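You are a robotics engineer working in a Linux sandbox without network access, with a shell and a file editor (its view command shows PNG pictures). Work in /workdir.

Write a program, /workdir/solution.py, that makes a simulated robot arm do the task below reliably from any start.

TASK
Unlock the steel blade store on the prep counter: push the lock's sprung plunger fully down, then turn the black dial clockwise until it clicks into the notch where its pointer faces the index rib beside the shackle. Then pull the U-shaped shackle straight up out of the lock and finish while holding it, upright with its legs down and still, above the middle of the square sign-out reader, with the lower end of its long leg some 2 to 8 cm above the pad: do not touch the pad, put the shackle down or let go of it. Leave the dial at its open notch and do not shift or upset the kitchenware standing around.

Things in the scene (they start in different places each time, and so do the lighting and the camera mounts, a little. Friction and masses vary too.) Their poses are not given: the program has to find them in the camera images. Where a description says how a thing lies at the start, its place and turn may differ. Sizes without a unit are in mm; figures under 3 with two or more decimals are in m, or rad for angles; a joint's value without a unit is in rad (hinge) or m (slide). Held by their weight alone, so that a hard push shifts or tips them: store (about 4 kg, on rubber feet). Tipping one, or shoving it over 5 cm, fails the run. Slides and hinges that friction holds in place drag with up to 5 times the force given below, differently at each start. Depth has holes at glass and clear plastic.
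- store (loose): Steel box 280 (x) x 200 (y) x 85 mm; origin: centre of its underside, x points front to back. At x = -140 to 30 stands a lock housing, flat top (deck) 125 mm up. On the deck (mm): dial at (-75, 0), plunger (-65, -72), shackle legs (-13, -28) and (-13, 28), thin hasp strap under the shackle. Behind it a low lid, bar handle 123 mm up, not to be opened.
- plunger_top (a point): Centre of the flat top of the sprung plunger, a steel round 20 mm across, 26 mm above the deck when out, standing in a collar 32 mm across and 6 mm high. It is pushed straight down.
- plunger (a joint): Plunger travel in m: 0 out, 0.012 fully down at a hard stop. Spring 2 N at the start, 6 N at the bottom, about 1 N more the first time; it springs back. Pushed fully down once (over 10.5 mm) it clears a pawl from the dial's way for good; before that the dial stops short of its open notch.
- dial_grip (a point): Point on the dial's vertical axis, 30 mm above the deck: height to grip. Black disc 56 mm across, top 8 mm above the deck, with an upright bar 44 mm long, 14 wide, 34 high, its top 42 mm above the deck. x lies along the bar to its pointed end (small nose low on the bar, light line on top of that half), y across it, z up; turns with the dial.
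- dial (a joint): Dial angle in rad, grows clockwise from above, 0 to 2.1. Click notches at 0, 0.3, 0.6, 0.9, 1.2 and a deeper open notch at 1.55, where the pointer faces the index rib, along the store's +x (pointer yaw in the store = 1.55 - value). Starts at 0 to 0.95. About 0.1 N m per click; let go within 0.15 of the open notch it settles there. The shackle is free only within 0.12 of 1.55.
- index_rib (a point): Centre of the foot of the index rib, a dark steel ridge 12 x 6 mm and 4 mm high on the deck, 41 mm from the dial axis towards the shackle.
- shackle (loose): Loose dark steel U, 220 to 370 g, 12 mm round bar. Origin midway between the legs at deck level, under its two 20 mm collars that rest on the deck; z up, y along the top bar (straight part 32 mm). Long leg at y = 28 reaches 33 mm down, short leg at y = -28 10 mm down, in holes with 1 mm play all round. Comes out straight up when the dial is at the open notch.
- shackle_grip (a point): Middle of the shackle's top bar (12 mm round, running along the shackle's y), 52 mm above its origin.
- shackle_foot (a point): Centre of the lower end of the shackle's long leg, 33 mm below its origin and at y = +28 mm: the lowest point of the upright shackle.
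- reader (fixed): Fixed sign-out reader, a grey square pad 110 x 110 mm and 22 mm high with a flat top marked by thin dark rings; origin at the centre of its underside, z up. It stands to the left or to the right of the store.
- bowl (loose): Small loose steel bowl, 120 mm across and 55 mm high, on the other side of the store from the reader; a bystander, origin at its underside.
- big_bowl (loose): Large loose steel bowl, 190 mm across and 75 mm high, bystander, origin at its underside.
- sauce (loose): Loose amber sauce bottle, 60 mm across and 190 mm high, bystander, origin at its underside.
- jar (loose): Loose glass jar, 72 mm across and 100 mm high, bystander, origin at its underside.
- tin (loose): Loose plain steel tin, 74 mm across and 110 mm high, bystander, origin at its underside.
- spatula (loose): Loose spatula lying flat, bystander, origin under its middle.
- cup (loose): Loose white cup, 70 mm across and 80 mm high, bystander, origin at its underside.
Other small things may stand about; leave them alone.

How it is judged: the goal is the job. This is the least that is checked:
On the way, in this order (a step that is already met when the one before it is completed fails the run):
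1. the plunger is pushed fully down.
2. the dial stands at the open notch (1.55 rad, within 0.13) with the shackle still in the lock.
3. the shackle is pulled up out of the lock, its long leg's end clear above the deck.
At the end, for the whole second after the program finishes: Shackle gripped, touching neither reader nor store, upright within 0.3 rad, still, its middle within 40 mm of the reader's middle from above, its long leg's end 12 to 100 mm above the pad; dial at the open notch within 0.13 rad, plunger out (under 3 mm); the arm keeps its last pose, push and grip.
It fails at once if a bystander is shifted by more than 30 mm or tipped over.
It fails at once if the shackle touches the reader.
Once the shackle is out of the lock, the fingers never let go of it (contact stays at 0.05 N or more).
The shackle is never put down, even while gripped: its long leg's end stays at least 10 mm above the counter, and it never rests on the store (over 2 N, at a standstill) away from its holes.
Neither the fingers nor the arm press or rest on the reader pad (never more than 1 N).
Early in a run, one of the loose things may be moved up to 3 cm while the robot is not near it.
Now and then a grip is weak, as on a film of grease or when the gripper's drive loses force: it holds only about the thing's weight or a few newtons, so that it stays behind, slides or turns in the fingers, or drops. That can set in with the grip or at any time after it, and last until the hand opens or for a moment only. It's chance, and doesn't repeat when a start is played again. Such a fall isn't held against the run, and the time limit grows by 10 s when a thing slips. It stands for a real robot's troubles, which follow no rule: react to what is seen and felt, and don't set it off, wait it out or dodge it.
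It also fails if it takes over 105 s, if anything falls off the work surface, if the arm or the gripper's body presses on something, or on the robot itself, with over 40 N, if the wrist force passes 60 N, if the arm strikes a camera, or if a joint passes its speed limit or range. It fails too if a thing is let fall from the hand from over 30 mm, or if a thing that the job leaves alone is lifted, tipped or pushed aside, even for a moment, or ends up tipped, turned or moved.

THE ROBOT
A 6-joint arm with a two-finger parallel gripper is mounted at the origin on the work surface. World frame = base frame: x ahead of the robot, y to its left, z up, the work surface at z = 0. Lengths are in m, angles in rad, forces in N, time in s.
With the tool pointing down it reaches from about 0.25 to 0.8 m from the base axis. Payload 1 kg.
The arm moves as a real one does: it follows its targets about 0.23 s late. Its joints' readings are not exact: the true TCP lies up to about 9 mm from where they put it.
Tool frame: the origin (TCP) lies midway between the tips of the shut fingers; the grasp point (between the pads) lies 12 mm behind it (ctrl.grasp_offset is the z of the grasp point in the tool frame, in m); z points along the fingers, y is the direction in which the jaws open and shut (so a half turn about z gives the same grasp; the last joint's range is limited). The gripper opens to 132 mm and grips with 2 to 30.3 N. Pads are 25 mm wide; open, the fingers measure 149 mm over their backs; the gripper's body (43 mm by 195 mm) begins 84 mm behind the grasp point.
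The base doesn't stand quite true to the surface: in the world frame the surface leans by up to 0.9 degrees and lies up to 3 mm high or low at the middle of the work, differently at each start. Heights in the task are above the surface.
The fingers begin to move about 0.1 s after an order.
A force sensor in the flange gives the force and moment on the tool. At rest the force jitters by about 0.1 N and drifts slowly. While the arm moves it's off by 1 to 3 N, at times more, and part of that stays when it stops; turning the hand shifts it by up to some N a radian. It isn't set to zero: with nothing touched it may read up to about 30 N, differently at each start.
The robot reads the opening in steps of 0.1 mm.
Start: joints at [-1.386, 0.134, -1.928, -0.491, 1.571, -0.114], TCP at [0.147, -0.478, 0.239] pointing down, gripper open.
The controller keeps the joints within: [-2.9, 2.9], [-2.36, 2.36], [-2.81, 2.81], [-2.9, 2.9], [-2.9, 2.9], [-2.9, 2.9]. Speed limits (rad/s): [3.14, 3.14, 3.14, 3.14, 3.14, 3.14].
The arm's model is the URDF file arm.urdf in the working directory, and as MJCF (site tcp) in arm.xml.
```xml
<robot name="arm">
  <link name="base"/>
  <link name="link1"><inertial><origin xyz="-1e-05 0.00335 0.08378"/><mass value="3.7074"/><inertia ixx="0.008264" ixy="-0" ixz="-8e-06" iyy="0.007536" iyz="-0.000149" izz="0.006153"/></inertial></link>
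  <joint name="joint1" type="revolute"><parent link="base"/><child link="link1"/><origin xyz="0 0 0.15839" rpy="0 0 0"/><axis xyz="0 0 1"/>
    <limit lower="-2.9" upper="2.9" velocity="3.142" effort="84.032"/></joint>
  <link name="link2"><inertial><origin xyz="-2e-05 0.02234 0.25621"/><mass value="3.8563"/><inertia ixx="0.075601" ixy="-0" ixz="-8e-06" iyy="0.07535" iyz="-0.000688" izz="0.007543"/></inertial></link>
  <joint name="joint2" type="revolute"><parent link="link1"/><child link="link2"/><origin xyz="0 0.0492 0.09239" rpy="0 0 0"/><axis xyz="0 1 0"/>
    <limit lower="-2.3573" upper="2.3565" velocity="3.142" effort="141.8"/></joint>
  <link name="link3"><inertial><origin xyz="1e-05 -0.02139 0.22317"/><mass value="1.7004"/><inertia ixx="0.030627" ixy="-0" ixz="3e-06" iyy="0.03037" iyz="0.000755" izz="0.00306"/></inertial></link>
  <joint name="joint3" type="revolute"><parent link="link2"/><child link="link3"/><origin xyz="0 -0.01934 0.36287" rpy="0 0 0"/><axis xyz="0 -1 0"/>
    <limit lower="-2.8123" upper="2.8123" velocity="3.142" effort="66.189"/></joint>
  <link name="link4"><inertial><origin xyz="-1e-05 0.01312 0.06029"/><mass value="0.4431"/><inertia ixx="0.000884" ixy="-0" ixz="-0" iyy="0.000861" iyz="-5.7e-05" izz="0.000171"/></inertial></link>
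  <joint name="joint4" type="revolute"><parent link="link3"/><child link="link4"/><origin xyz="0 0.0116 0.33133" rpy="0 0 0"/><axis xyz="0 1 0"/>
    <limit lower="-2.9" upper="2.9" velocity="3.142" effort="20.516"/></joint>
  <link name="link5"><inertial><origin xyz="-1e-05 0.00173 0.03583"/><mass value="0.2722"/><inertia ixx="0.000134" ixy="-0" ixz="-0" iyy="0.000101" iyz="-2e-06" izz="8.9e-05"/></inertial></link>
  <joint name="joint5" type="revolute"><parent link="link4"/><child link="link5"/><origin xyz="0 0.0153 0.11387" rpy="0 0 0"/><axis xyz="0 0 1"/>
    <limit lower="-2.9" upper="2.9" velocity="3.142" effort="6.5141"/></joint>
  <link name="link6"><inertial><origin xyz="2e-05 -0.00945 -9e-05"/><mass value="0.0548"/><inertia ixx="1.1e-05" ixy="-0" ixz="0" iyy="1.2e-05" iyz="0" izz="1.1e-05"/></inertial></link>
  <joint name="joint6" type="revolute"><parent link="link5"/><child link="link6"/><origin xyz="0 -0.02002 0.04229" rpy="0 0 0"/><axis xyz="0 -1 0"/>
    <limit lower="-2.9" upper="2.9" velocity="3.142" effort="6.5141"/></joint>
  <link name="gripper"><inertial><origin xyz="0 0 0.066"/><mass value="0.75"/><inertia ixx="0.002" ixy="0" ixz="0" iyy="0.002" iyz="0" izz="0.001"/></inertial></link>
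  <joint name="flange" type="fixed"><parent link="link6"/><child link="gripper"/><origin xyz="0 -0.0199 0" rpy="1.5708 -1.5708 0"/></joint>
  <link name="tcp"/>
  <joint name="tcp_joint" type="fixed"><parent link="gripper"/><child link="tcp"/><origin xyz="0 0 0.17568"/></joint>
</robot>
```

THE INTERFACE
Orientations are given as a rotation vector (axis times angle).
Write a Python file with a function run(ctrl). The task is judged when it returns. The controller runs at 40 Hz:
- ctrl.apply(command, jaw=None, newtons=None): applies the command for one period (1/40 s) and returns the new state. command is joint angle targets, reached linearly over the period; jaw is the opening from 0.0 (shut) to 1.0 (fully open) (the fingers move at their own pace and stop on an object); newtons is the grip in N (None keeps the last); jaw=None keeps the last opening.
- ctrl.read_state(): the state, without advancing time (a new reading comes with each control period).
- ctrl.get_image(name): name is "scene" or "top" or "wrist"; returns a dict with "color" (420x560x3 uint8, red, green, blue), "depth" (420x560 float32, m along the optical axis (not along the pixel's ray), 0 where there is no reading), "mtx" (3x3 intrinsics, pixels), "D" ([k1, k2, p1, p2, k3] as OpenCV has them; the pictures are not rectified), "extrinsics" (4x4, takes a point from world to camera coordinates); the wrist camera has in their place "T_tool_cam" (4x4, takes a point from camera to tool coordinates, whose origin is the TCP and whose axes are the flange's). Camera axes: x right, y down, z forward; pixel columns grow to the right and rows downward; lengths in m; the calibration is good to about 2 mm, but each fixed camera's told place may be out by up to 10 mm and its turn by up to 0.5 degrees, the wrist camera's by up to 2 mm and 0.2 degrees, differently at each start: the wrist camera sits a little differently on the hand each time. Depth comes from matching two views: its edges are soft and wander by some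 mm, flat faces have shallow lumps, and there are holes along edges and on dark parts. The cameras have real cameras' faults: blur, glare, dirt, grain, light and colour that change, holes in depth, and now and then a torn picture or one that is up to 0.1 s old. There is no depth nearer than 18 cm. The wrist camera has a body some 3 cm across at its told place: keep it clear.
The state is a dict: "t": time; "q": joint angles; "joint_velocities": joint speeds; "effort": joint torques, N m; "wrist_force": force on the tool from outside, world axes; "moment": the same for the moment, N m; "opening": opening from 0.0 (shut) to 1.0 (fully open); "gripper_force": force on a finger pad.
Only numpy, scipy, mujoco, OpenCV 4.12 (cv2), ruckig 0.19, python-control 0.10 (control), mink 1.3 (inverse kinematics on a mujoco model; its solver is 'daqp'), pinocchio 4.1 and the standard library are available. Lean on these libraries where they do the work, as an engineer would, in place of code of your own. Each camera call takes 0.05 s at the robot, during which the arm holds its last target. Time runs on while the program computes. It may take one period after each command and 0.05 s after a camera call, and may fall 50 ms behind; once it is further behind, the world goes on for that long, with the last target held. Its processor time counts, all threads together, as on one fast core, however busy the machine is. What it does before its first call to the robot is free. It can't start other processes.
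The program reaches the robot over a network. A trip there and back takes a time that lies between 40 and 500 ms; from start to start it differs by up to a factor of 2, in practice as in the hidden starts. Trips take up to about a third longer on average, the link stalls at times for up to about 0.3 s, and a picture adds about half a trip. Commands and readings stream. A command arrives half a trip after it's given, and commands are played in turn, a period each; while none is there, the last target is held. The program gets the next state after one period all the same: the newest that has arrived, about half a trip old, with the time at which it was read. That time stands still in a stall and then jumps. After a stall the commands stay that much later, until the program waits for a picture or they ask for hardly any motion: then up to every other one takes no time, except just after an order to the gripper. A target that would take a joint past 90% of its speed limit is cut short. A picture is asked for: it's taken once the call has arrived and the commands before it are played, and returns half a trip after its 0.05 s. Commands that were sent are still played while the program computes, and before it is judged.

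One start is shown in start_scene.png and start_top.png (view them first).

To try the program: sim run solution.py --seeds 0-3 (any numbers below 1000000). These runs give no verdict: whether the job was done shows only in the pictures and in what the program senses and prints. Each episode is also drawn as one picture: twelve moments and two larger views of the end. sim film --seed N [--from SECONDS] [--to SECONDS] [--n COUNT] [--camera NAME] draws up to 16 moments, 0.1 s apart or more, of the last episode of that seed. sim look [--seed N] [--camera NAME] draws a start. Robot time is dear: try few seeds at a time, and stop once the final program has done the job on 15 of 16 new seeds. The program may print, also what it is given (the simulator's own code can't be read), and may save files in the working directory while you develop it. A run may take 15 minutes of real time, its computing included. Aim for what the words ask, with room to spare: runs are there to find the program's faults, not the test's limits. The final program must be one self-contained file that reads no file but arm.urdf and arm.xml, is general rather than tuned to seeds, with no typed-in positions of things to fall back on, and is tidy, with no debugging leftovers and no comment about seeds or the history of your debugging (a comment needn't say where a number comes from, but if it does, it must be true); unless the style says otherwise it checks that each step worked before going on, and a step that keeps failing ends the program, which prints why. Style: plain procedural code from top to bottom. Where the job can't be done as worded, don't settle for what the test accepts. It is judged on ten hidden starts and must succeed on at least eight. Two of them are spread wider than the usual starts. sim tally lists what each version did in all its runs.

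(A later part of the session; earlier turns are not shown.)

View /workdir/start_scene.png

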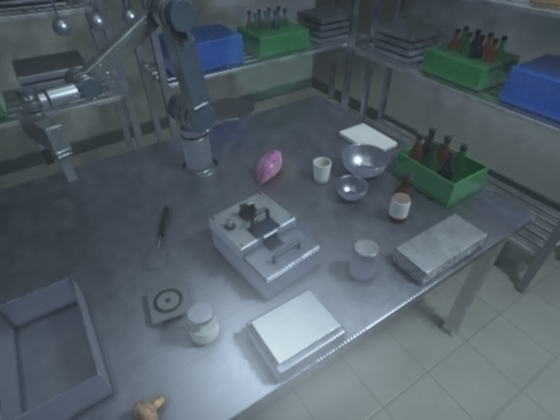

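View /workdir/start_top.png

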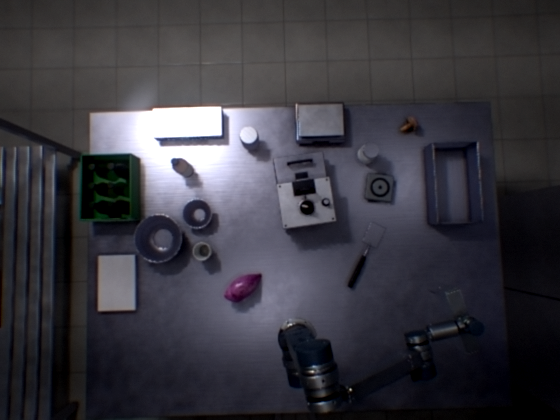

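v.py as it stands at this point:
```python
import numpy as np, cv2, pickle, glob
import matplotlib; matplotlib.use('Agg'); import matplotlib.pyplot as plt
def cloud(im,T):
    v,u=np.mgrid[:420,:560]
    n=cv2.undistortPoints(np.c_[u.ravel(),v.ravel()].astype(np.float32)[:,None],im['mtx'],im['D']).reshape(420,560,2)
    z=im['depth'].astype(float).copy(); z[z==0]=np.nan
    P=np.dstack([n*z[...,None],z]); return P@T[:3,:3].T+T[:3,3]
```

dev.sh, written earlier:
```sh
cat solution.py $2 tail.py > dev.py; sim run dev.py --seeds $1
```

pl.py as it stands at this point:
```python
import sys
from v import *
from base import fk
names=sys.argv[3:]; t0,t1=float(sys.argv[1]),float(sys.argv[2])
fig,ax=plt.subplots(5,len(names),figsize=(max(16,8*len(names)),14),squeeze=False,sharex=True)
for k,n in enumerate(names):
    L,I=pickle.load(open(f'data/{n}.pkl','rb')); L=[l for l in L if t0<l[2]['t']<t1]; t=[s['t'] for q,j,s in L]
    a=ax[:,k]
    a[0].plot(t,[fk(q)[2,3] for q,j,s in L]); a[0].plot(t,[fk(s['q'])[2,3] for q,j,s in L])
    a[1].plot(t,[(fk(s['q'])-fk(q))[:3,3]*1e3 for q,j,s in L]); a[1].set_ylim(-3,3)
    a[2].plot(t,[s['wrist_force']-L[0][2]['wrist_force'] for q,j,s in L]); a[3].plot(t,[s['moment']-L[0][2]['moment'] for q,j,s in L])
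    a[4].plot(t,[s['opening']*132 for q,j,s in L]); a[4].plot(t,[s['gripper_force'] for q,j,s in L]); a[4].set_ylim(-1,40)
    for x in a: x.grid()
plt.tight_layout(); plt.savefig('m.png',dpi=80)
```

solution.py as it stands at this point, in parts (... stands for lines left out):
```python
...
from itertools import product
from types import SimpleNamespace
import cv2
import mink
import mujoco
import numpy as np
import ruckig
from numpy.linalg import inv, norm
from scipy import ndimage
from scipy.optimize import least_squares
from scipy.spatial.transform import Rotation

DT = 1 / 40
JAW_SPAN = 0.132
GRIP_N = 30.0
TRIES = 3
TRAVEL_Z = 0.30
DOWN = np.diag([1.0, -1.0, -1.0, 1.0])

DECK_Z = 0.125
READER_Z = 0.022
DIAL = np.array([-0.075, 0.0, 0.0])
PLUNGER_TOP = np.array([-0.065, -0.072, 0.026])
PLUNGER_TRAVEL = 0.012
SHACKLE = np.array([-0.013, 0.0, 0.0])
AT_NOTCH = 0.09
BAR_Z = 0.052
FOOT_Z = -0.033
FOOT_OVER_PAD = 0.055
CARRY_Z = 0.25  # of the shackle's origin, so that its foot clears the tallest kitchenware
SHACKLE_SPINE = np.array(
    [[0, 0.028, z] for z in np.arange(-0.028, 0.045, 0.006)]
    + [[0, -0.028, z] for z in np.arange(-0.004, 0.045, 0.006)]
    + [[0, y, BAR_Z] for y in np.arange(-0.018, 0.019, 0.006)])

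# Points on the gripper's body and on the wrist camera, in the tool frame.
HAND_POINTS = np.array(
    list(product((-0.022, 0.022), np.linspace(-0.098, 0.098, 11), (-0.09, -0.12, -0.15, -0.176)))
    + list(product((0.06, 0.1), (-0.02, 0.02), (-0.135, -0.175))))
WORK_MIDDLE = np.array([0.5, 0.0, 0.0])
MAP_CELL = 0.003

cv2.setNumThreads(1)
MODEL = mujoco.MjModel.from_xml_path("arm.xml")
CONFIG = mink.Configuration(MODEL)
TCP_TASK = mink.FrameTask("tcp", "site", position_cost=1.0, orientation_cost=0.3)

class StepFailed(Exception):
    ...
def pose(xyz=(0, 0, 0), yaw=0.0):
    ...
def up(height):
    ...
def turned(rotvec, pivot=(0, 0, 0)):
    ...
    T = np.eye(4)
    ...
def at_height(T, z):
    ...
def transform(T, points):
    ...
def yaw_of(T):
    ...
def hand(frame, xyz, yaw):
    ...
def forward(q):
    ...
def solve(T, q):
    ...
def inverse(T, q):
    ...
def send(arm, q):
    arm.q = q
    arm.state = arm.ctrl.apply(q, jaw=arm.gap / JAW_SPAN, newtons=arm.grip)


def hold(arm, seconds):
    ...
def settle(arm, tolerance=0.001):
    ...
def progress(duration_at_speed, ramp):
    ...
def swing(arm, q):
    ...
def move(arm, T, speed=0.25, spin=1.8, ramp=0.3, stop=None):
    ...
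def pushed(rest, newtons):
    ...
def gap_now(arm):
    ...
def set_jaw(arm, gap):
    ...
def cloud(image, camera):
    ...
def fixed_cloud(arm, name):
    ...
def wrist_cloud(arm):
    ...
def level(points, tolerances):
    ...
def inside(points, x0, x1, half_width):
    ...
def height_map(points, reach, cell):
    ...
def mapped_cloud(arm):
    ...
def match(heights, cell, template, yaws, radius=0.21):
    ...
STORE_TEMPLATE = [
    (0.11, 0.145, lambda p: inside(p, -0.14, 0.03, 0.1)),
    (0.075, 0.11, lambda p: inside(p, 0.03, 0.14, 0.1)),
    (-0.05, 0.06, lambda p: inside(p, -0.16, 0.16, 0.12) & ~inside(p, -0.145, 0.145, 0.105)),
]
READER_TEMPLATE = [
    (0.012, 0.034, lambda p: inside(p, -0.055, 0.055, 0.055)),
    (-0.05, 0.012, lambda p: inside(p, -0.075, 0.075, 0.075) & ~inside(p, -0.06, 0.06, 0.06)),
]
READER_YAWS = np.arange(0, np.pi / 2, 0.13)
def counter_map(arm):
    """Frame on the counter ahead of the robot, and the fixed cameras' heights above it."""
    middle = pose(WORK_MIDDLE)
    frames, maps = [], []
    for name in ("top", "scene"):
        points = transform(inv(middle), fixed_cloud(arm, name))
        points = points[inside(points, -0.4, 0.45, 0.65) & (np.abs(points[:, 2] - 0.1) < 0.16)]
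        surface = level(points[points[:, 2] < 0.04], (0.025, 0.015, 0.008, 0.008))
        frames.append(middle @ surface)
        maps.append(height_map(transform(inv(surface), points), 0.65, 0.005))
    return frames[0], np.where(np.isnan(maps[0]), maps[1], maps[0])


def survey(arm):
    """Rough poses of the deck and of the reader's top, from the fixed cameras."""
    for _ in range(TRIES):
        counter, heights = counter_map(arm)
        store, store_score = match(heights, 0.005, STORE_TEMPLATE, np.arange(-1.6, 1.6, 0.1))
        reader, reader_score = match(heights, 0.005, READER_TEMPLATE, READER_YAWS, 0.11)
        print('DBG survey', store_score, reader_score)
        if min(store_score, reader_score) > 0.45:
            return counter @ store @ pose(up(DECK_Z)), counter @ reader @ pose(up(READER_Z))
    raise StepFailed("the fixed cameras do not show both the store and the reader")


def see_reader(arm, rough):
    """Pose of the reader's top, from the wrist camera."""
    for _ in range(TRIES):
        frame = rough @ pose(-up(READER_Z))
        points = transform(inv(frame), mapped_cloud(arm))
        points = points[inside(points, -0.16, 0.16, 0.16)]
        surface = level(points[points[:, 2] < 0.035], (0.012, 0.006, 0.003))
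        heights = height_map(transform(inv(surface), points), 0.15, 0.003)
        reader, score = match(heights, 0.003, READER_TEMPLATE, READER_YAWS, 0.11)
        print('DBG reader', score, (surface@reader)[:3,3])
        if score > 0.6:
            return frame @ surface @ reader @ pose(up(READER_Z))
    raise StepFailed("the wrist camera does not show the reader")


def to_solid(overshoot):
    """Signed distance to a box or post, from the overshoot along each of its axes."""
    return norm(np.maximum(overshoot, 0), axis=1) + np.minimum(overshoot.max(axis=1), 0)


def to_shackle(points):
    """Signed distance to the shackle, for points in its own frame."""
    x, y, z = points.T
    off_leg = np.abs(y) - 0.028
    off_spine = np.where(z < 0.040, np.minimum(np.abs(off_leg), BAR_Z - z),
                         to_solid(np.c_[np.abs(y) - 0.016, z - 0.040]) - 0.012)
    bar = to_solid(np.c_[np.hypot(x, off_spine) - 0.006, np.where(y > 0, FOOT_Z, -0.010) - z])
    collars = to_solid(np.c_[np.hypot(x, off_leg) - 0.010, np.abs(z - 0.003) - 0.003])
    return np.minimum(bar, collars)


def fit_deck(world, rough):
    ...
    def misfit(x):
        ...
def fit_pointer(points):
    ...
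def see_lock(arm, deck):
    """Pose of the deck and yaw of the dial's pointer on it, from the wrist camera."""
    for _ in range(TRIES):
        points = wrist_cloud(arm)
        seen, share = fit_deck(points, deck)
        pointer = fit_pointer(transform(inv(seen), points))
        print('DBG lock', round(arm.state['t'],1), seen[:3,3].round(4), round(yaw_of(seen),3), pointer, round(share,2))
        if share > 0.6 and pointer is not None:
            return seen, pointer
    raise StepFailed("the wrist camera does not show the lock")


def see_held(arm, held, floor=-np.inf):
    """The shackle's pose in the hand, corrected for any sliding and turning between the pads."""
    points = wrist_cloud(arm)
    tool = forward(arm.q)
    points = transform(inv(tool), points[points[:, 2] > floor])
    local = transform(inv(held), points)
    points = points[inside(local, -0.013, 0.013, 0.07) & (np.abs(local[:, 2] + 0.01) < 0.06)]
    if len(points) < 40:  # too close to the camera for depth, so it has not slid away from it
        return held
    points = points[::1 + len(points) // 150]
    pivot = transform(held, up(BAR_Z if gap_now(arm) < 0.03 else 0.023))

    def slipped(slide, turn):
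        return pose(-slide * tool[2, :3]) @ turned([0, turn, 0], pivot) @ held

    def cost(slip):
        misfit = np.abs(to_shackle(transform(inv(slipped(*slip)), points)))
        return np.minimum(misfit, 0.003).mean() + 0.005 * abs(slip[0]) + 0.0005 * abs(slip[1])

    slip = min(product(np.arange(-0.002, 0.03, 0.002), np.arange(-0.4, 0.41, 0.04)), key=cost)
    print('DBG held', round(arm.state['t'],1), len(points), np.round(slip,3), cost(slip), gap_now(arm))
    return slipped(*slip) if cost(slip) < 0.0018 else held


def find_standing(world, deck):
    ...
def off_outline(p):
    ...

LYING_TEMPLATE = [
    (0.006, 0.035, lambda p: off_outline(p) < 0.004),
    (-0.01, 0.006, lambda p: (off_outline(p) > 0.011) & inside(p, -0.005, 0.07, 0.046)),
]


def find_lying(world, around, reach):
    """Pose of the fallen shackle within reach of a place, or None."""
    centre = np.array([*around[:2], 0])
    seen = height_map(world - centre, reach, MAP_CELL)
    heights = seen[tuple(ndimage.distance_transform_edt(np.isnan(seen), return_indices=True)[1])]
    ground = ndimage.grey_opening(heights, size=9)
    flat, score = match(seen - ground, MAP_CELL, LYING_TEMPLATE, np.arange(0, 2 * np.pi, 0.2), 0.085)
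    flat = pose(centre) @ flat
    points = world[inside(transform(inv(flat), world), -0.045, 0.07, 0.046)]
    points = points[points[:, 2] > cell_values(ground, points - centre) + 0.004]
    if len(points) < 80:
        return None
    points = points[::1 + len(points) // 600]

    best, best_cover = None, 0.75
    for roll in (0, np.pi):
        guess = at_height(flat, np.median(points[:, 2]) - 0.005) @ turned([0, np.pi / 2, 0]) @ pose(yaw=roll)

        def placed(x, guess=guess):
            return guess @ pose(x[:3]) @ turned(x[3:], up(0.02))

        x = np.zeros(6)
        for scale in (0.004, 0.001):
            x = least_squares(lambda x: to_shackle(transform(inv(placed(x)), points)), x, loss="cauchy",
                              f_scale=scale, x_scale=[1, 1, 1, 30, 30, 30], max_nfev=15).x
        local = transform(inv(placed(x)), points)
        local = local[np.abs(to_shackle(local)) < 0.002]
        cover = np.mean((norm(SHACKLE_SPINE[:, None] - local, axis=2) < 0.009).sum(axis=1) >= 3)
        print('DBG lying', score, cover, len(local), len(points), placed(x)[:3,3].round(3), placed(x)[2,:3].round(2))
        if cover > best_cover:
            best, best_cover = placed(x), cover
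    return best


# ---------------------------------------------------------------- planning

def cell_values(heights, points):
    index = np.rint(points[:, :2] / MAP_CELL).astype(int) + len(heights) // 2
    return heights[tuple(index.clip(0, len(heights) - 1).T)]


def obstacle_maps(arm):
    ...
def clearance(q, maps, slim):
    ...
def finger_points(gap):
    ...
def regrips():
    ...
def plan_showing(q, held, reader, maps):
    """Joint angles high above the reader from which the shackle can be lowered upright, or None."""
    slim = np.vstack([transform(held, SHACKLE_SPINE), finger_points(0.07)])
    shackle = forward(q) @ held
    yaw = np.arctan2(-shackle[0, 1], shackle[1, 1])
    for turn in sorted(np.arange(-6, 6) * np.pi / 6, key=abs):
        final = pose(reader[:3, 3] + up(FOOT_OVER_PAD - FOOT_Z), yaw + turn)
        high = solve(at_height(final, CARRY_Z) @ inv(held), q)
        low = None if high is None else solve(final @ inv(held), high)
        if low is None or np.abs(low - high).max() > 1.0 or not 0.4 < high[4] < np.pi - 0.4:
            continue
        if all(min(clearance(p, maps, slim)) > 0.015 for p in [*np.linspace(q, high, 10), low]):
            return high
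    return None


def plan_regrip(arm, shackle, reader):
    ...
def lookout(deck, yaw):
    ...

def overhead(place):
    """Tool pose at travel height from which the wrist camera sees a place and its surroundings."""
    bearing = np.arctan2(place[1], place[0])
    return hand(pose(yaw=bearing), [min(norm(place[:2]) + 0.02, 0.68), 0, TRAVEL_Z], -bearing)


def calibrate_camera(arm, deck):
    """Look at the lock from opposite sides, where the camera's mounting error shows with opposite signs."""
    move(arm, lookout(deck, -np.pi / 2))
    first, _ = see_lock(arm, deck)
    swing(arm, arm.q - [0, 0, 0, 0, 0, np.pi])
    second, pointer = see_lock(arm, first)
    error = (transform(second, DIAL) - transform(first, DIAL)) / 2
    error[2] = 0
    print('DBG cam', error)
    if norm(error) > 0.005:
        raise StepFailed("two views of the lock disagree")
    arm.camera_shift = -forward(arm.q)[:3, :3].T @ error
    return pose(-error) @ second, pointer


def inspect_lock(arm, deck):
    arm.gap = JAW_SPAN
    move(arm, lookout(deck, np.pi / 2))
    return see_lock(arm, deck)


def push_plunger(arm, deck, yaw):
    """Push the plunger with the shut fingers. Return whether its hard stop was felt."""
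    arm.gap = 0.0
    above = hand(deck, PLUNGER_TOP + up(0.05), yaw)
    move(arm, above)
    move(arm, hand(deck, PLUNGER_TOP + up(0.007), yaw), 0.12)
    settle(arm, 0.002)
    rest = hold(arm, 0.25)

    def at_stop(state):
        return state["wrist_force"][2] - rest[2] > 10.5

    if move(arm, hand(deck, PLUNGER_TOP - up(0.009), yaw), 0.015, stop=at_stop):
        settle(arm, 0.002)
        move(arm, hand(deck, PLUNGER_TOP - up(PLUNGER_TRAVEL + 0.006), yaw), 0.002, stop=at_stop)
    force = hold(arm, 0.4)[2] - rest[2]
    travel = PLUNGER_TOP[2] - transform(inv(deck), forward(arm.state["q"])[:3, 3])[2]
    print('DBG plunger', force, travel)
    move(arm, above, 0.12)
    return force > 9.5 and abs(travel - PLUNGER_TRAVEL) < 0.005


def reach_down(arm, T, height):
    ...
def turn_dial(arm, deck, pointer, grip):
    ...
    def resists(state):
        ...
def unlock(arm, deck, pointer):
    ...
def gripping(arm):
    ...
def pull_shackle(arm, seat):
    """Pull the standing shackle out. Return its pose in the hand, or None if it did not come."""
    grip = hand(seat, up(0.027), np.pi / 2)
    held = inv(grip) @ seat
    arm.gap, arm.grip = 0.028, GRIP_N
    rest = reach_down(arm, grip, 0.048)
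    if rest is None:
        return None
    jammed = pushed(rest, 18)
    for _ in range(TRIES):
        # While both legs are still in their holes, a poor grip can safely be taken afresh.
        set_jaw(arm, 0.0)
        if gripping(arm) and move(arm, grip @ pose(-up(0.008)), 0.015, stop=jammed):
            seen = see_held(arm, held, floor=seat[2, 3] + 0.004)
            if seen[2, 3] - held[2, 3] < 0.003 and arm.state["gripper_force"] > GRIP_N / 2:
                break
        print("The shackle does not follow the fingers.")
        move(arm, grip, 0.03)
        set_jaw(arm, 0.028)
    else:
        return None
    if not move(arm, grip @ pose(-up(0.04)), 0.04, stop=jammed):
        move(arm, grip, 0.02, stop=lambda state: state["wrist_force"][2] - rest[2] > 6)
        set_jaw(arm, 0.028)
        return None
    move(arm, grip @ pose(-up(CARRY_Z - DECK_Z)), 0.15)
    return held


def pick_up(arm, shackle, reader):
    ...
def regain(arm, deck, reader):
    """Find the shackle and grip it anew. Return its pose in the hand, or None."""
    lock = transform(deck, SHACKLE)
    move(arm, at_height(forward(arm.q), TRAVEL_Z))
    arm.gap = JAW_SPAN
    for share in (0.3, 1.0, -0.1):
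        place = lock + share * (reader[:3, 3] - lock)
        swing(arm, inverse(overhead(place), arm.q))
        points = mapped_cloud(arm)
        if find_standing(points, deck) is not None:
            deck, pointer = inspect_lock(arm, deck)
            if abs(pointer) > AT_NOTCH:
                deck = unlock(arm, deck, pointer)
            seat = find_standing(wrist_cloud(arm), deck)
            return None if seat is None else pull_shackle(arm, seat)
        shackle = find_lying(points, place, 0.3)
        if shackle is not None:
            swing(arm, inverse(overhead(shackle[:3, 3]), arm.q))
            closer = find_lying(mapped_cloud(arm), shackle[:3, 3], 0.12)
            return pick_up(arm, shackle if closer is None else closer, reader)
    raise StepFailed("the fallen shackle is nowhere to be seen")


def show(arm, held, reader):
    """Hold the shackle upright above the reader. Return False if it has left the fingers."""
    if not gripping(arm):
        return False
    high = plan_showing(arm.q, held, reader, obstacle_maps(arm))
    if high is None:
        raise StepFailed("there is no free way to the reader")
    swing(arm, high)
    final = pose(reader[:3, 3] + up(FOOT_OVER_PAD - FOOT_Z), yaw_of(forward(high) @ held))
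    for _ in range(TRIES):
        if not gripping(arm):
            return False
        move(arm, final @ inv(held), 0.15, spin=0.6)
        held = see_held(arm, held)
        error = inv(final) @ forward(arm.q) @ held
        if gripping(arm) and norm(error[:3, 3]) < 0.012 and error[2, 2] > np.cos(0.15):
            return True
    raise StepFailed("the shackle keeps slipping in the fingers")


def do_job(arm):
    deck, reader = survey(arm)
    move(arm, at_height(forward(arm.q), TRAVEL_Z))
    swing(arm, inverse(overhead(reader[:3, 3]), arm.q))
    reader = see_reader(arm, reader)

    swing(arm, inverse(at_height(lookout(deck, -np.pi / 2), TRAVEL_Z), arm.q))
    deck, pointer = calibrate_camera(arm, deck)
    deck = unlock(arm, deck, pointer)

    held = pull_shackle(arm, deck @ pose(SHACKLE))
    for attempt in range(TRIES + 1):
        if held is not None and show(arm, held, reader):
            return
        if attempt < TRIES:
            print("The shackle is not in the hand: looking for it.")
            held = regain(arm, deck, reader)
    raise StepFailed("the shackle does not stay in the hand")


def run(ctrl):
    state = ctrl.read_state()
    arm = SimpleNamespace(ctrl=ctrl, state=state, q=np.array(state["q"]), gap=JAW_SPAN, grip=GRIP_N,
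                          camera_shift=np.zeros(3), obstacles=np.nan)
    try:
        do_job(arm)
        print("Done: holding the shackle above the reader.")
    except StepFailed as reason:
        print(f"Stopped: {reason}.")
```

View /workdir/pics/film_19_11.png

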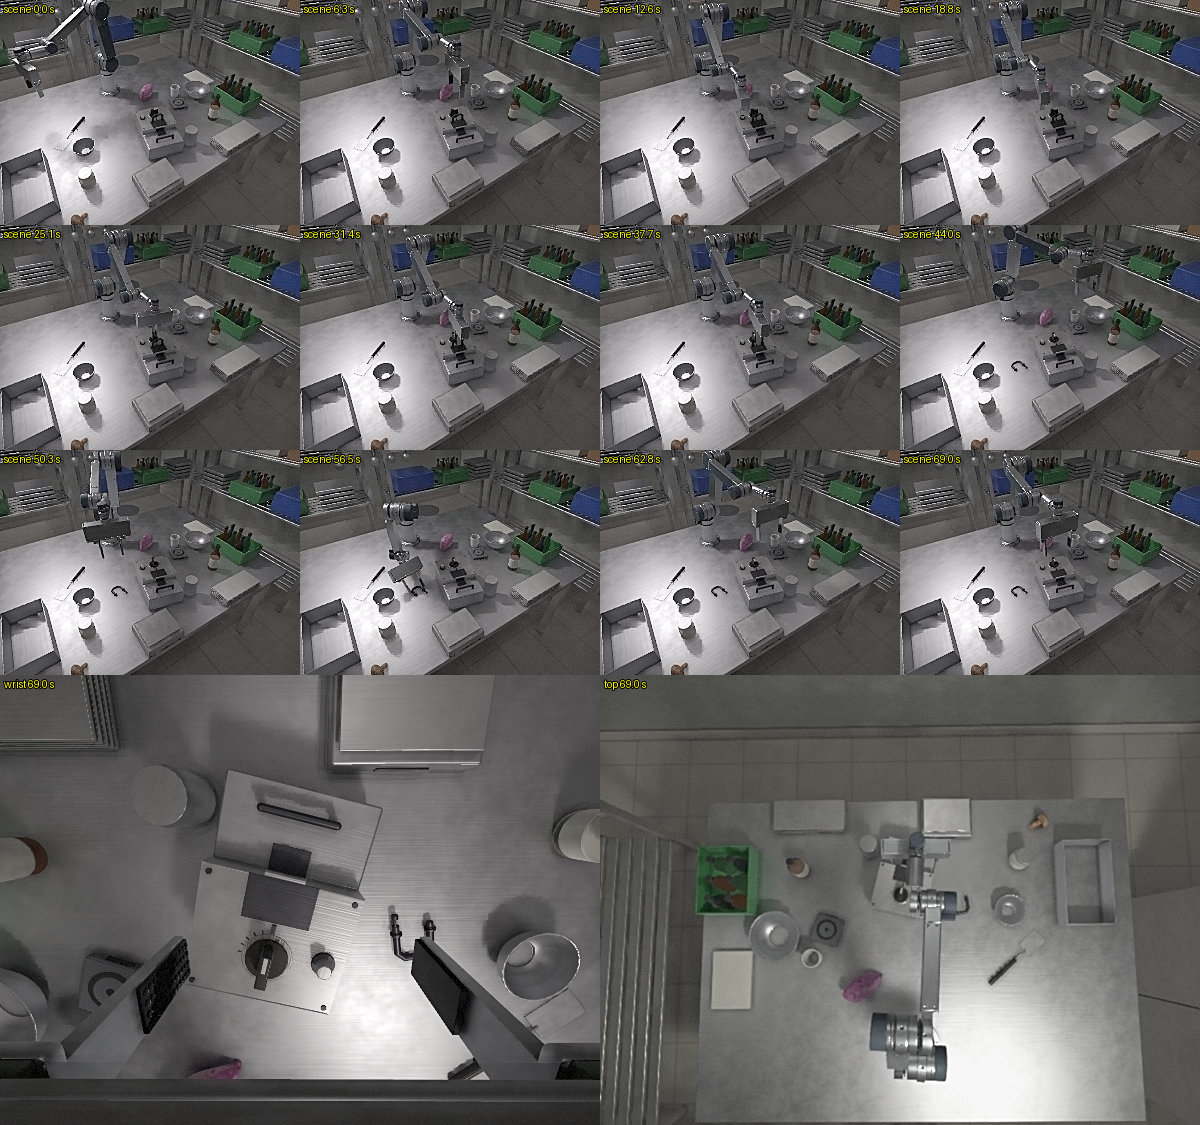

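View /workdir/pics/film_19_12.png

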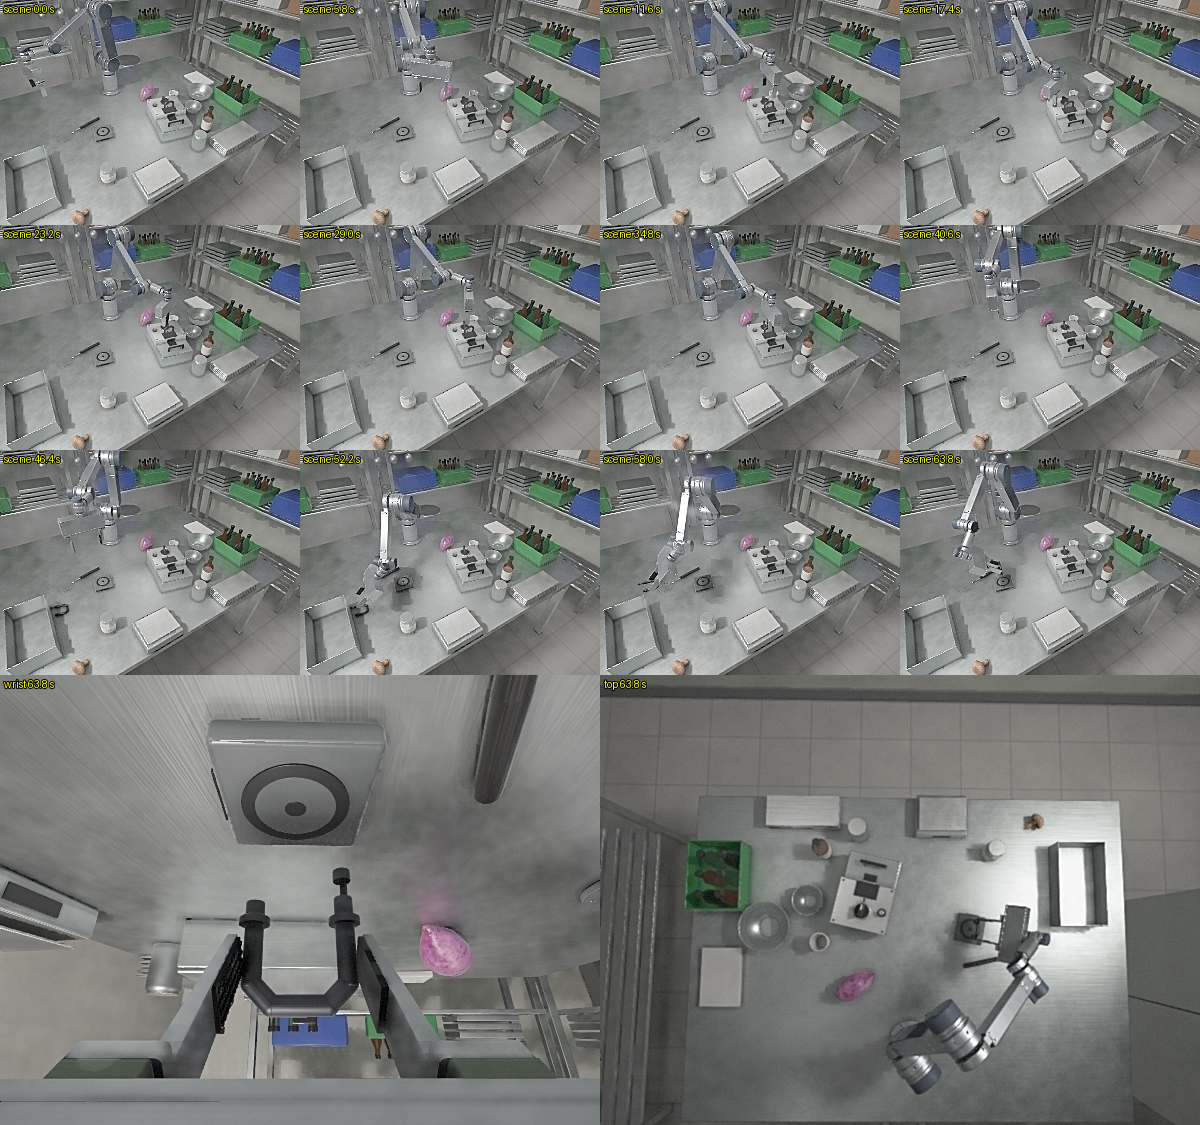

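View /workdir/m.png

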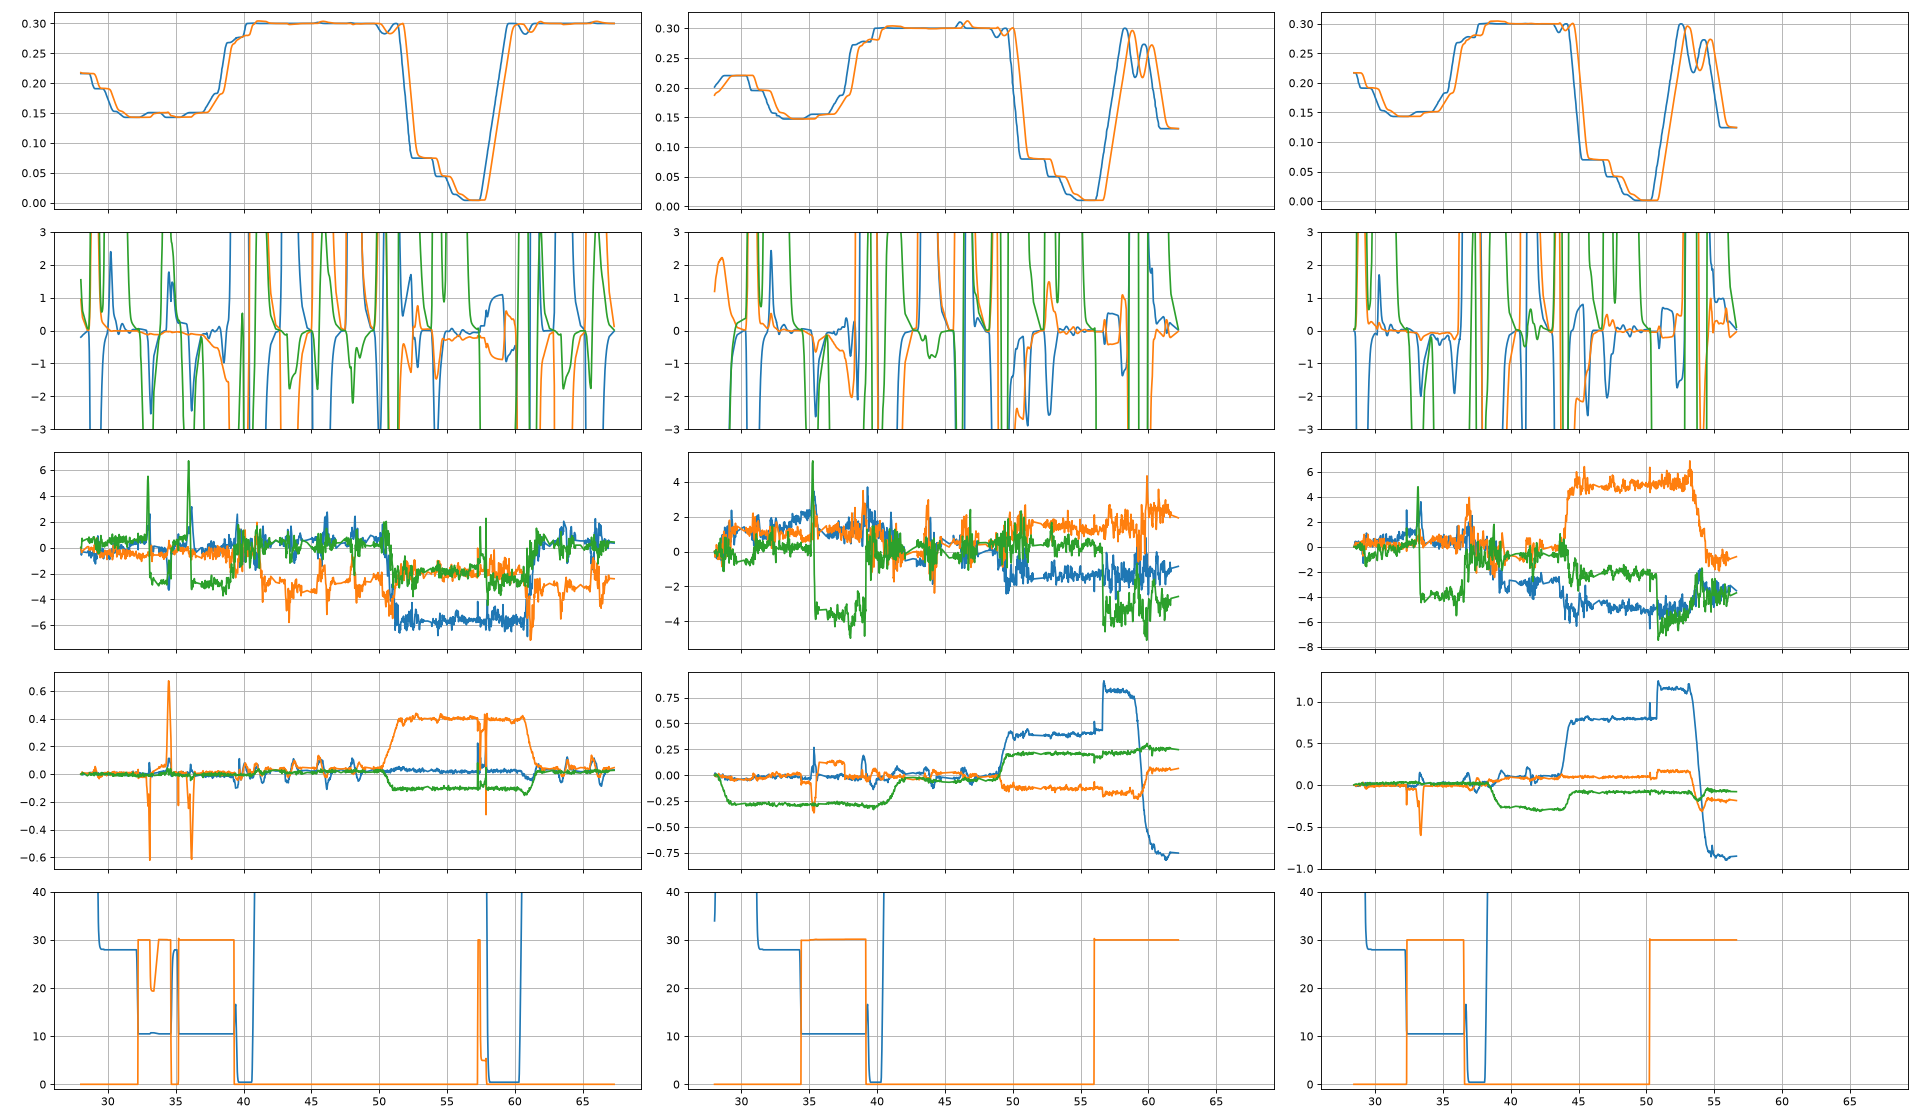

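```bash
cd /workdir; python - <<'E'
s=open('solution.py').read()
def rep(a,b):
    global s
    assert s.count(a)==1,(a,s.count(a)); s=s.replace(a,b)
def span(a,b,new):
    global s
    i=s.index(a); j=s.index(b,i); s=s[:i]+new+s[j:]
rep("CARRY_Z = 0.25 ","CARRY_Z = 0.26 ")
rep('''newtons=arm.grip)
''','''newtons=arm.grip)
    if arm.state["gripper_force"] > 1:
        arm.last_pressing_q = arm.state["q"]
''')
rep("obstacles=np.nan)",'obstacles=np.nan, last_pressing_q=state["q"])')
span("def swing","def move",'''def swing(arm, q, pace=1.0):
    """Move through free space, straight in joint space."""
    start = arm.q
    for s in progress(np.max(np.abs(q - start) / SWING_SPEEDS) / pace, 0.5):
        send(arm, start + s * (q - start))


''')
rep("TRAVEL_Z = 0.30\n","TRAVEL_Z = 0.30\nSWING_SPEEDS = np.array([1.2, 1.0, 1.2, 1.5, 1.5, 2.4])\n")
rep("    swing(arm, high)\n","    swing(arm, high, 0.6)\n")
span("def survey","def to_solid",'''def survey(arm):
    """The counter's frame and height map, and the deck's rough pose, from the fixed cameras."""
    for _ in range(TRIES):
        counter, heights = counter_map(arm)
        store, score = match(heights, SURVEY_CELL, STORE_TEMPLATE, np.arange(-1.6, 1.6, 0.1))
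        print('DBG survey', score)
        if score > 0.45:
            return counter, heights, counter @ store @ pose(up(DECK_Z))
    raise StepFailed("the fixed cameras do not show the store")


def fit_reader(world, rough):
    """Pose of the reader's top from wrist points about a rough pose of its underside, or None."""
    points = transform(inv(rough), world)
    points = points[inside(points, -0.2, 0.2, 0.2)]
    surface = level(points[points[:, 2] < 0.035], (0.012, 0.006, 0.003))
    heights = height_map(transform(inv(surface), points), 0.2, MAP_CELL)
    reader, score = match(heights, MAP_CELL, READER_TEMPLATE, READER_YAWS, 0.11)
    print('DBG reader', score, (surface@reader)[:3,3])
    return rough @ surface @ reader @ pose(up(READER_Z)) if score > 0.7 else None


''')
rep("0.65, 0.005))","0.65, SURVEY_CELL))")
rep("MAP_CELL = 0.003","SURVEY_CELL = 0.005\nMAP_CELL = 0.003")
rep('''    off_spine = np.where(z < 0.040, np.minimum(np.abs(off_leg), BAR_Z - z),
                         to_solid(np.c_[np.abs(y) - 0.016, z - 0.040]) - 0.012)
''','''    off_bend = (np.abs(y) - 0.016 + z - BAR_Z) / np.sqrt(2)
    off_spine = np.max([off_leg, off_bend, z - BAR_Z], axis=0)
''')
rep('''            return seen, pointer
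''','''            return seen, pointer
        move(arm, pose([0.01, 0.015, 0.01]) @ forward(arm.q))  # a new view, clear of glare or dirt
''')
rep("np.arange(-0.002, 0.03, 0.002)","np.arange(-0.001, 0.03, 0.0015)")
span("    flat, score = match(seen","# ---------------------------------------------------------------- planning",'''    flat, score = match(seen - ground, MAP_CELL, LYING_TEMPLATE, np.arange(0, 2 * np.pi, 0.2), 0.085)
    flat = pose(centre) @ flat
    points = world[inside(transform(inv(flat), world), -0.045, 0.07, 0.046)]
    points = points[points[:, 2] > cell_values(ground, points - centre) + 0.004]
    print('DBG template', score, len(points))
    if score < 0.5 or len(points) < 80:
        return None
    lying_z = np.median(cell_values(heights, transform(flat, SHACKLE_SPINE[:, ::-1]) - centre)) - 0.006
    points = points[np.abs(points[:, 2] - lying_z) < 0.025]
    guess = at_height(flat, lying_z) @ turned([0, np.pi / 2, 0])
    fits = [fit_shackle(points[::1 + len(points) // 600], guess @ pose(yaw=roll)) for roll in (0, np.pi)]
    shackle, cover, inliers = max(fits, key=lambda fit: fit[1] * fit[2])
    print('DBG lying', [f[1:] for f in fits], shackle[:3,3].round(3), shackle[2,:3].round(2))
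    return shackle if cover > 0.75 and abs(shackle[2, 0]) > 0.6 else None


''')
rep("def find_lying",'''def fit_shackle(points, guess):
    """Fit the shackle to points; return its pose, the share of it that is seen and the inlier count."""
    def placed(x):
        return guess @ pose(x[:3]) @ turned(x[3:], up(0.02))

    x = np.zeros(6)
    for scale in (0.003, 0.001):
        x = least_squares(lambda x: to_shackle(transform(inv(placed(x)), points)), x, loss="cauchy",
                          f_scale=scale, x_scale=[0.005] * 3 + [0.15] * 3, max_nfev=15).x
    local = transform(inv(placed(x)), points)
    local = local[np.abs(to_shackle(local)) < 0.002]
    cover = np.mean((norm(SHACKLE_SPINE[:, None] - local, axis=2) < 0.009).sum(axis=1) >= 3)
    return placed(x), cover, len(local)


def find_lying''')
span("def calibrate_camera","def inspect_lock",'''def locate_reader(arm, counter, heights):
    """Visit the likeliest places in the height map until the wrist camera sees the reader."""
    heights = heights.copy()
    for _ in range(TRIES + 1):
        place, _ = match(heights, SURVEY_CELL, READER_TEMPLATE, READER_YAWS, 0.11)
        swing(arm, inverse(overhead((counter @ place)[:3, 3]), arm.q))
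        for _ in range(2):
            reader = fit_reader(mapped_cloud(arm), counter @ place)
            if reader is not None:
                return reader
        row, col = np.rint(place[:2, 3] / SURVEY_CELL).astype(int) + len(heights) // 2
        heights[max(row - 20, 0):row + 20, max(col - 20, 0):col + 20] = np.nan
    raise StepFailed("the reader is not to be found")


def calibrate_camera(arm, deck):
    """Find the wrist camera's sideways mounting error, which changes sign when the hand turns half round.

    Return the corrected deck and the pointer's yaw.
    """
    for _ in range(TRIES):
        swing(arm, inverse(at_height(lookout(deck, -np.pi / 2), TRAVEL_Z), arm.q - up_to_joint_6(arm.q[5] - 1)))
        move(arm, lookout(deck, -np.pi / 2))
        first, _ = see_lock(arm, deck)
        swing(arm, inverse(lookout(first, np.pi / 2), arm.q - up_to_joint_6(np.pi)))
        deck, pointer = see_lock(arm, first)
        error = (transform(deck, DIAL) - transform(first, DIAL)) * [0.5, 0.5, 0]
        print('DBG cam', error)
        if norm(error) < 0.005:
            arm.camera_shift = -forward(arm.q)[:3, :3].T @ error
            return pose(-error) @ deck, pointer
    raise StepFailed("two views of the lock keep disagreeing")


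'''.replace("arm.q - up_to_joint_6(arm.q[5] - 1)","np.r_[arm.q[:5], np.pi / 2]").replace("arm.q - up_to_joint_6(np.pi)","np.r_[arm.q[:5], -np.pi / 2]"))
rep('''    return force > 9.5 and abs(travel - PLUNGER_TRAVEL) < 0.005
''','''    felt = force > 9.5 and abs(travel - PLUNGER_TRAVEL) < 0.005
    if felt:  # the stop's known height gives the camera's mounting error along the fingers
        arm.camera_shift[2] += travel - PLUNGER_TRAVEL
    return felt
''')
rep("held[2, 3] < 0.003 and","held[2, 3] < 0.004 and")
span("    lock = transform(deck, SHACKLE)","        swing(arm, inverse(overhead(place)",'''    lock = transform(deck, SHACKLE)
    away = (lock - reader[:3, 3]) / norm(lock - reader[:3, 3])
    places = (forward(arm.last_pressing_q)[:3, 3], reader[:3, 3], lock - 0.1 * away, lock + 0.15 * away)
    move(arm, at_height(forward(arm.q), TRAVEL_Z))
    arm.gap = 0.0  # shut fingers hide the least
    for place in places:
''')
rep("find_lying(points, place, 0.3)","find_lying(points, place, 0.35)")
rep('''            swing(arm, inverse(overhead(shackle[:3, 3]), arm.q))
''','''            arm.gap = JAW_SPAN
            swing(arm, inverse(overhead(shackle[:3, 3]), arm.q))
''')
span("    for _ in range(TRIES):\n        if not gripping(arm):","def do_job",'''    for _ in range(TRIES + 2):
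        move(arm, final @ inv(held), 0.15, spin=0.6, stop=lambda _: not gripping(arm))
        held = see_held(arm, held) if gripping(arm) else held
        if not gripping(arm):
            return False
        error = inv(final) @ forward(arm.q) @ held
        if norm(error[:3, 3]) < 0.007 and error[2, 2] > np.cos(0.15):
            return True
    raise StepFailed("the shackle keeps slipping in the fingers")


''')
span("    deck, reader = survey(arm)","    deck, pointer = calibrate",'''    counter, heights, deck = survey(arm)
    move(arm, at_height(forward(arm.q), TRAVEL_Z))
    reader = locate_reader(arm, counter, heights)
''')
rep("slim)) > 0.015 for","slim)) > 0.012 for")
open('solution.py','w').write(s)
E
python - <<'E'
from v import *
import solution as S
for n in 'r2716170 r2715191 r2714673'.split():
    L,I=pickle.load(open(f'data/{n}.pkl','rb'))
    for _,im,s in I:
        if s['t']>38 and s['opening']>.6:
            T=S.forward(s['q']); r=S.find_lying(S.cloud(im,T@im['T_tool_cam']),T[:3,3],.35); print(n,s['t'],r is not None)
E
cat > drop2.py <<'E'

_send = send
_D = {'n': 0, 'done': False, 'z0': None, 'push': 0}
def send(arm, q):
    z = forward(q)[2,3]
    if not _D['done'] and 0.009 < gap_now(arm) < 0.012 and arm.gap == 0 and arm.state['gripper_force'] > 25 and arm.state['t'] > 25:
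        if _D['z0'] is None: _D['z0'] = z
        if z > _D['z0'] + 0.04: _D['done'] = True; _D['open'] = 5; print('TEST drop', arm.state['t'])
    if _D.get('open', 0) > 0:
        _D['open'] -= 1; arm.q = q; arm.state = arm.ctrl.apply(q, jaw=0.13)
    else: _send(arm, q)
_push = push_plunger
def push_plunger(arm, deck, yaw):
    _D['push'] += 1
    return True if _D['push'] == 1 else _push(arm, deck, yaw)
E
sh dev.sh 14-14 drop2.py;  sh dev.sh 15-17 drop.py | grep -v -e survey -e 'DBG lock' -e 'DBG cam' 
```

```text
DBG template 0.75436765 855
DBG lying [(np.float64(0.9310344827586207), 364), (np.float64(1.0), 404)] [ 0.537 -0.171  0.006] [ 1.   -0.03 -0.06]
r2716170 42.3583 True
DBG template 0.43444753 940
r2716170 44.6667 False
DBG template 0.64276916 582
DBG lying [(np.float64(0.7241379310344828), 454), (np.float64(0.7931034482758621), 536)] [ 0.536 -0.17   0.005] [ 1.   -0.01 -0.06]
r2716170 47.15 True
DBG template 1.0 912
DBG lying [(np.float64(0.9310344827586207), 404), (np.float64(1.0), 442)] [ 0.535 -0.169  0.003] [ 1.   -0.   -0.06]
r2716170 49.35 True
DBG template 0.84583336 2935
DBG lying [(np.float64(0.8275862068965517), 567), (np.float64(0.9655172413793104), 582)] [ 0.542 -0.166  0.003] [ 1.    0.   -0.07]
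r2716170 53.575 True
DBG template 0.7259594 823
DBG lying [(np.float64(0.9310344827586207), 348), (np.float64(1.0), 385)] [ 0.537 -0.171  0.006] [ 1.   -0.02 -0.07]
r2716170 62.5417 True
DBG template 0.4332265 950
r2716170 64.8167 False
DBG template 0.6341646 565
DBG lying [(np.float64(0.6896551724137931), 441), (np.float64(0.7241379310344828), 517)] [ 0.537 -0.171  0.005] [ 1.   -0.01 -0.06]
r2716170 67.2917 False
DBG template 0.3691275 657
r2715191 42.6167 False
DBG template 1.0 1717
DBG lying [(np.float64(1.0), 522), (np.float64(0.9310344827586207), 494)] [ 0.492 -0.515  0.006] [-1.    0.01 -0.07]
r2715191 45.2833 True
DBG template 1.0 1169
DBG lying [(np.float64(1.0), 500), (np.float64(0.896551724137931), 480)] [ 0.493 -0.513  0.008] [-1.    0.01 -0.07]
r2715191 47.9917 True
DBG template 1.0 3238
DBG lying [(np.float64(1.0), 507), (np.float64(0.896551724137931), 492)] [ 0.495 -0.517  0.009] [-1.    0.01 -0.08]
r2715191 52.05 True
DBG template 1.0 1115
DBG lying [(np.float64(1.0), 480), (np.float64(0.9310344827586207), 460)] [ 0.673 -0.294 -0.   ] [-1.    0.01 -0.07]
r2714673 40.3417 True
DBG template 1.0 1028
DBG lying [(np.float64(1.0), 483), (np.float64(0.896551724137931), 456)] [ 0.672 -0.291 -0.002] [-1.    0.02 -0.06]
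r2714673 42.8083 True
DBG template 0.99722993 3558
DBG lying [(np.float64(1.0), 505), (np.float64(0.896551724137931), 490)] [ 0.674 -0.291 -0.001] [-1.    0.03 -0.07]
r2714673 46.5167 True
seed 14: ran (71.5 s, 0.89 s of it while the program computed)
  peaks (forces smoothed over 0.04 s; joint_speed as a share of its limit): {'wrist_N': 22.79, 'joint_speed': 0.76}
  printed:
    DBG survey 0.78714466
    DBG reader 0.95665085 [-0.01199852  0.00299876 -0.00412296]
    DBG lock 6.8 [ 0.4736 -0.084   0.1186] 0.253 1.0885712785068782 0.99
    DBG lock 9.9 [ 0.4731 -0.0854  0.1187] 0.254 1.090113532805477 0.97
    DBG cam [-0.00024471 -0.0007225   0.        ]
    DBG lock 19.9 [ 0.4734 -0.0848  0.1189] 0.254 0.33867812517280127 0.97
    The dial is not at the open notch yet.
    DBG lock 29.2 [ 0.4733 -0.0845  0.1187] 0.254 0.3459342193120851 0.97
    The dial is not at the open notch yet.
    DBG plunger 14.603456044127462 0.011515857499115965
    DBG lock 45.6 [ 0.4735 -0.085   0.1195] 0.254 -0.007531800096180374 0.97
    DBG held 51.1 103 [ 0. -0.] 0.0006583291675314489 0.010479878603945374
    TEST drop 52.2167
    The shackle is not in the hand: looking for it.
    DBG lock 58.5 [ 0.4732 -0.0849  0.1191] 0.257 -0.0021961120153155544 0.98
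    DBG held 64.4 106 [-0.001 -0.04 ] 0.0008258499232330409 0.010479878603945374
    DBG held 70.0 121 [-0.001 -0.04 ] 0.0005129700532688392 0.010479878603945374
    Done: holding the shackle above the reader.
    LOG r2732224
seed 14 drawn, picture: /workdir/pics/film_20_14.png
1 run
seed 15: ran (76.06 s, 1.76 s of it while the program computed)
  peaks (forces smoothed over 0.04 s; joint_speed as a share of its limit): {'wrist_N': 21.45, 'joint_speed': 0.75}
  printed:
    DBG reader 0.9646933 [-0.00599897  0.0059991  -0.00909314]
    DBG plunger 13.728700261319009 0.013597981263186471
    DBG held 36.5 142 [ 0. -0.] 0.0008640535632559597 0.010479878603945374
    TEST delay 55
    TEST drop 39.25
    The shackle is not in the hand: looking for it.
    DBG template 0.99722993 984
    DBG lying [(np.float64(1.0), 469), (np.float64(0.9310344827586207), 448)] [ 0.58   0.017 -0.   ] [-1.    0.01 -0.06]
    DBG template 1.0 952
    DBG lying [(np.float64(1.0), 452), (np.float64(0.9310344827586207), 427)] [0.579 0.017 0.   ] [-1.    0.02 -0.07]
    DBG regrip 0.084 -0.72 0.0013 0.058
    DBG template 0.9944598 3628
    DBG lying [(np.float64(1.0), 516), (np.float64(0.896551724137931), 496)] [0.583 0.016 0.001] [-1.    0.02 -0.07]
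    The shackle is not in the hand: looking for it.
    DBG template 0.98972607 934
    DBG lying [(np.float64(1.0), 442), (np.float64(0.896551724137931), 417)] [ 0.581  0.017 -0.   ] [-1.    0.02 -0.06]
    DBG template 0.9986149 946
    DBG lying [(np.float64(1.0), 447), (np.float64(0.896551724137931), 421)] [ 0.58   0.017 -0.   ] [-1.    0.02 -0.06]
    DBG regrip 0.084 -0.72 0.0012 0.058
    DBG template 0.99722993 3411
    DBG lying [(np.float64(1.0), 516), (np.float64(0.896551724137931), 499)] [0.583 0.016 0.001] [-1.    0.01 -0.07]
    DBG held 74.5 129 [ 0. -0.] 0.0011682866862352678 0.06680922610015175
    Done: holding the shackle above the reader.
    LOG r2738923
seed 16: ran (48.78 s, 1.1 s of it while the program computed)
  peaks (forces smoothed over 0.04 s; joint_speed as a share of its limit): {'wrist_N': 26.59, 'joint_speed': 0.76}
  printed:
    DBG reader 0.96655834 [ 5.99978228e-03  3.24655405e-07 -3.96555996e-03]
    DBG plunger 15.435239186607042 0.013710681394007666
    DBG held 38.0 101 [ 0.002 -0.   ] 0.0008441729318862642 0.010479878603945374
    TEST delay 30
    TEST drop 40.125
    The shackle is not in the hand: looking for it.
    DBG template 0.9889939 855
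    DBG lying [(np.float64(1.0), 399), (np.float64(0.9310344827586207), 369)] [ 0.409 -0.182  0.01 ] [-1.    0.02 -0.06]
    DBG template 1.0 948
    DBG lying [(np.float64(1.0), 445), (np.float64(0.9310344827586207), 430)] [ 0.408 -0.178  0.008] [-1.    0.01 -0.06]
    DBG regrip 0.084 -1.0 0.0014 -0.034
    DBG regrip 0.084 -1.0 0.0014 -0.034
    Stopped: the shackle has fallen where the hand cannot get at it.
    LOG r2736903
seed 17: ran (55.3 s, 0.82 s of it while the program computed)
  peaks (forces smoothed over 0.04 s; joint_speed as a share of its limit): {'wrist_N': 22.28, 'joint_speed': 0.76}
  printed:
    DBG reader 0.9699229 [ 0.00599966 -0.00299969 -0.00105176]
    DBG plunger 13.7345581054631 0.013317308408330012
    DBG held 32.9 122 [ 0. -0.] 0.0015041880962066276 0.010479878603945374
    TEST delay 30
    TEST drop 35.0083
    The shackle is not in the hand: looking for it.
    DBG held 47.8 101 [-0.001 -0.04 ] 0.0010285304168314198 0.010479878603945374
    DBG held 53.8 105 [-0.001 -0.04 ] 0.0005008207018555808 0.010479878603945374
    Done: holding the shackle above the reader.
    LOG r2737343
seed 15 drawn, picture: /workdir/pics/film_23_15.png
seed 16 drawn, picture: /workdir/pics/film_23_16.png
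seed 17 drawn, picture: /workdir/pics/film_23_17.png
3 run
```

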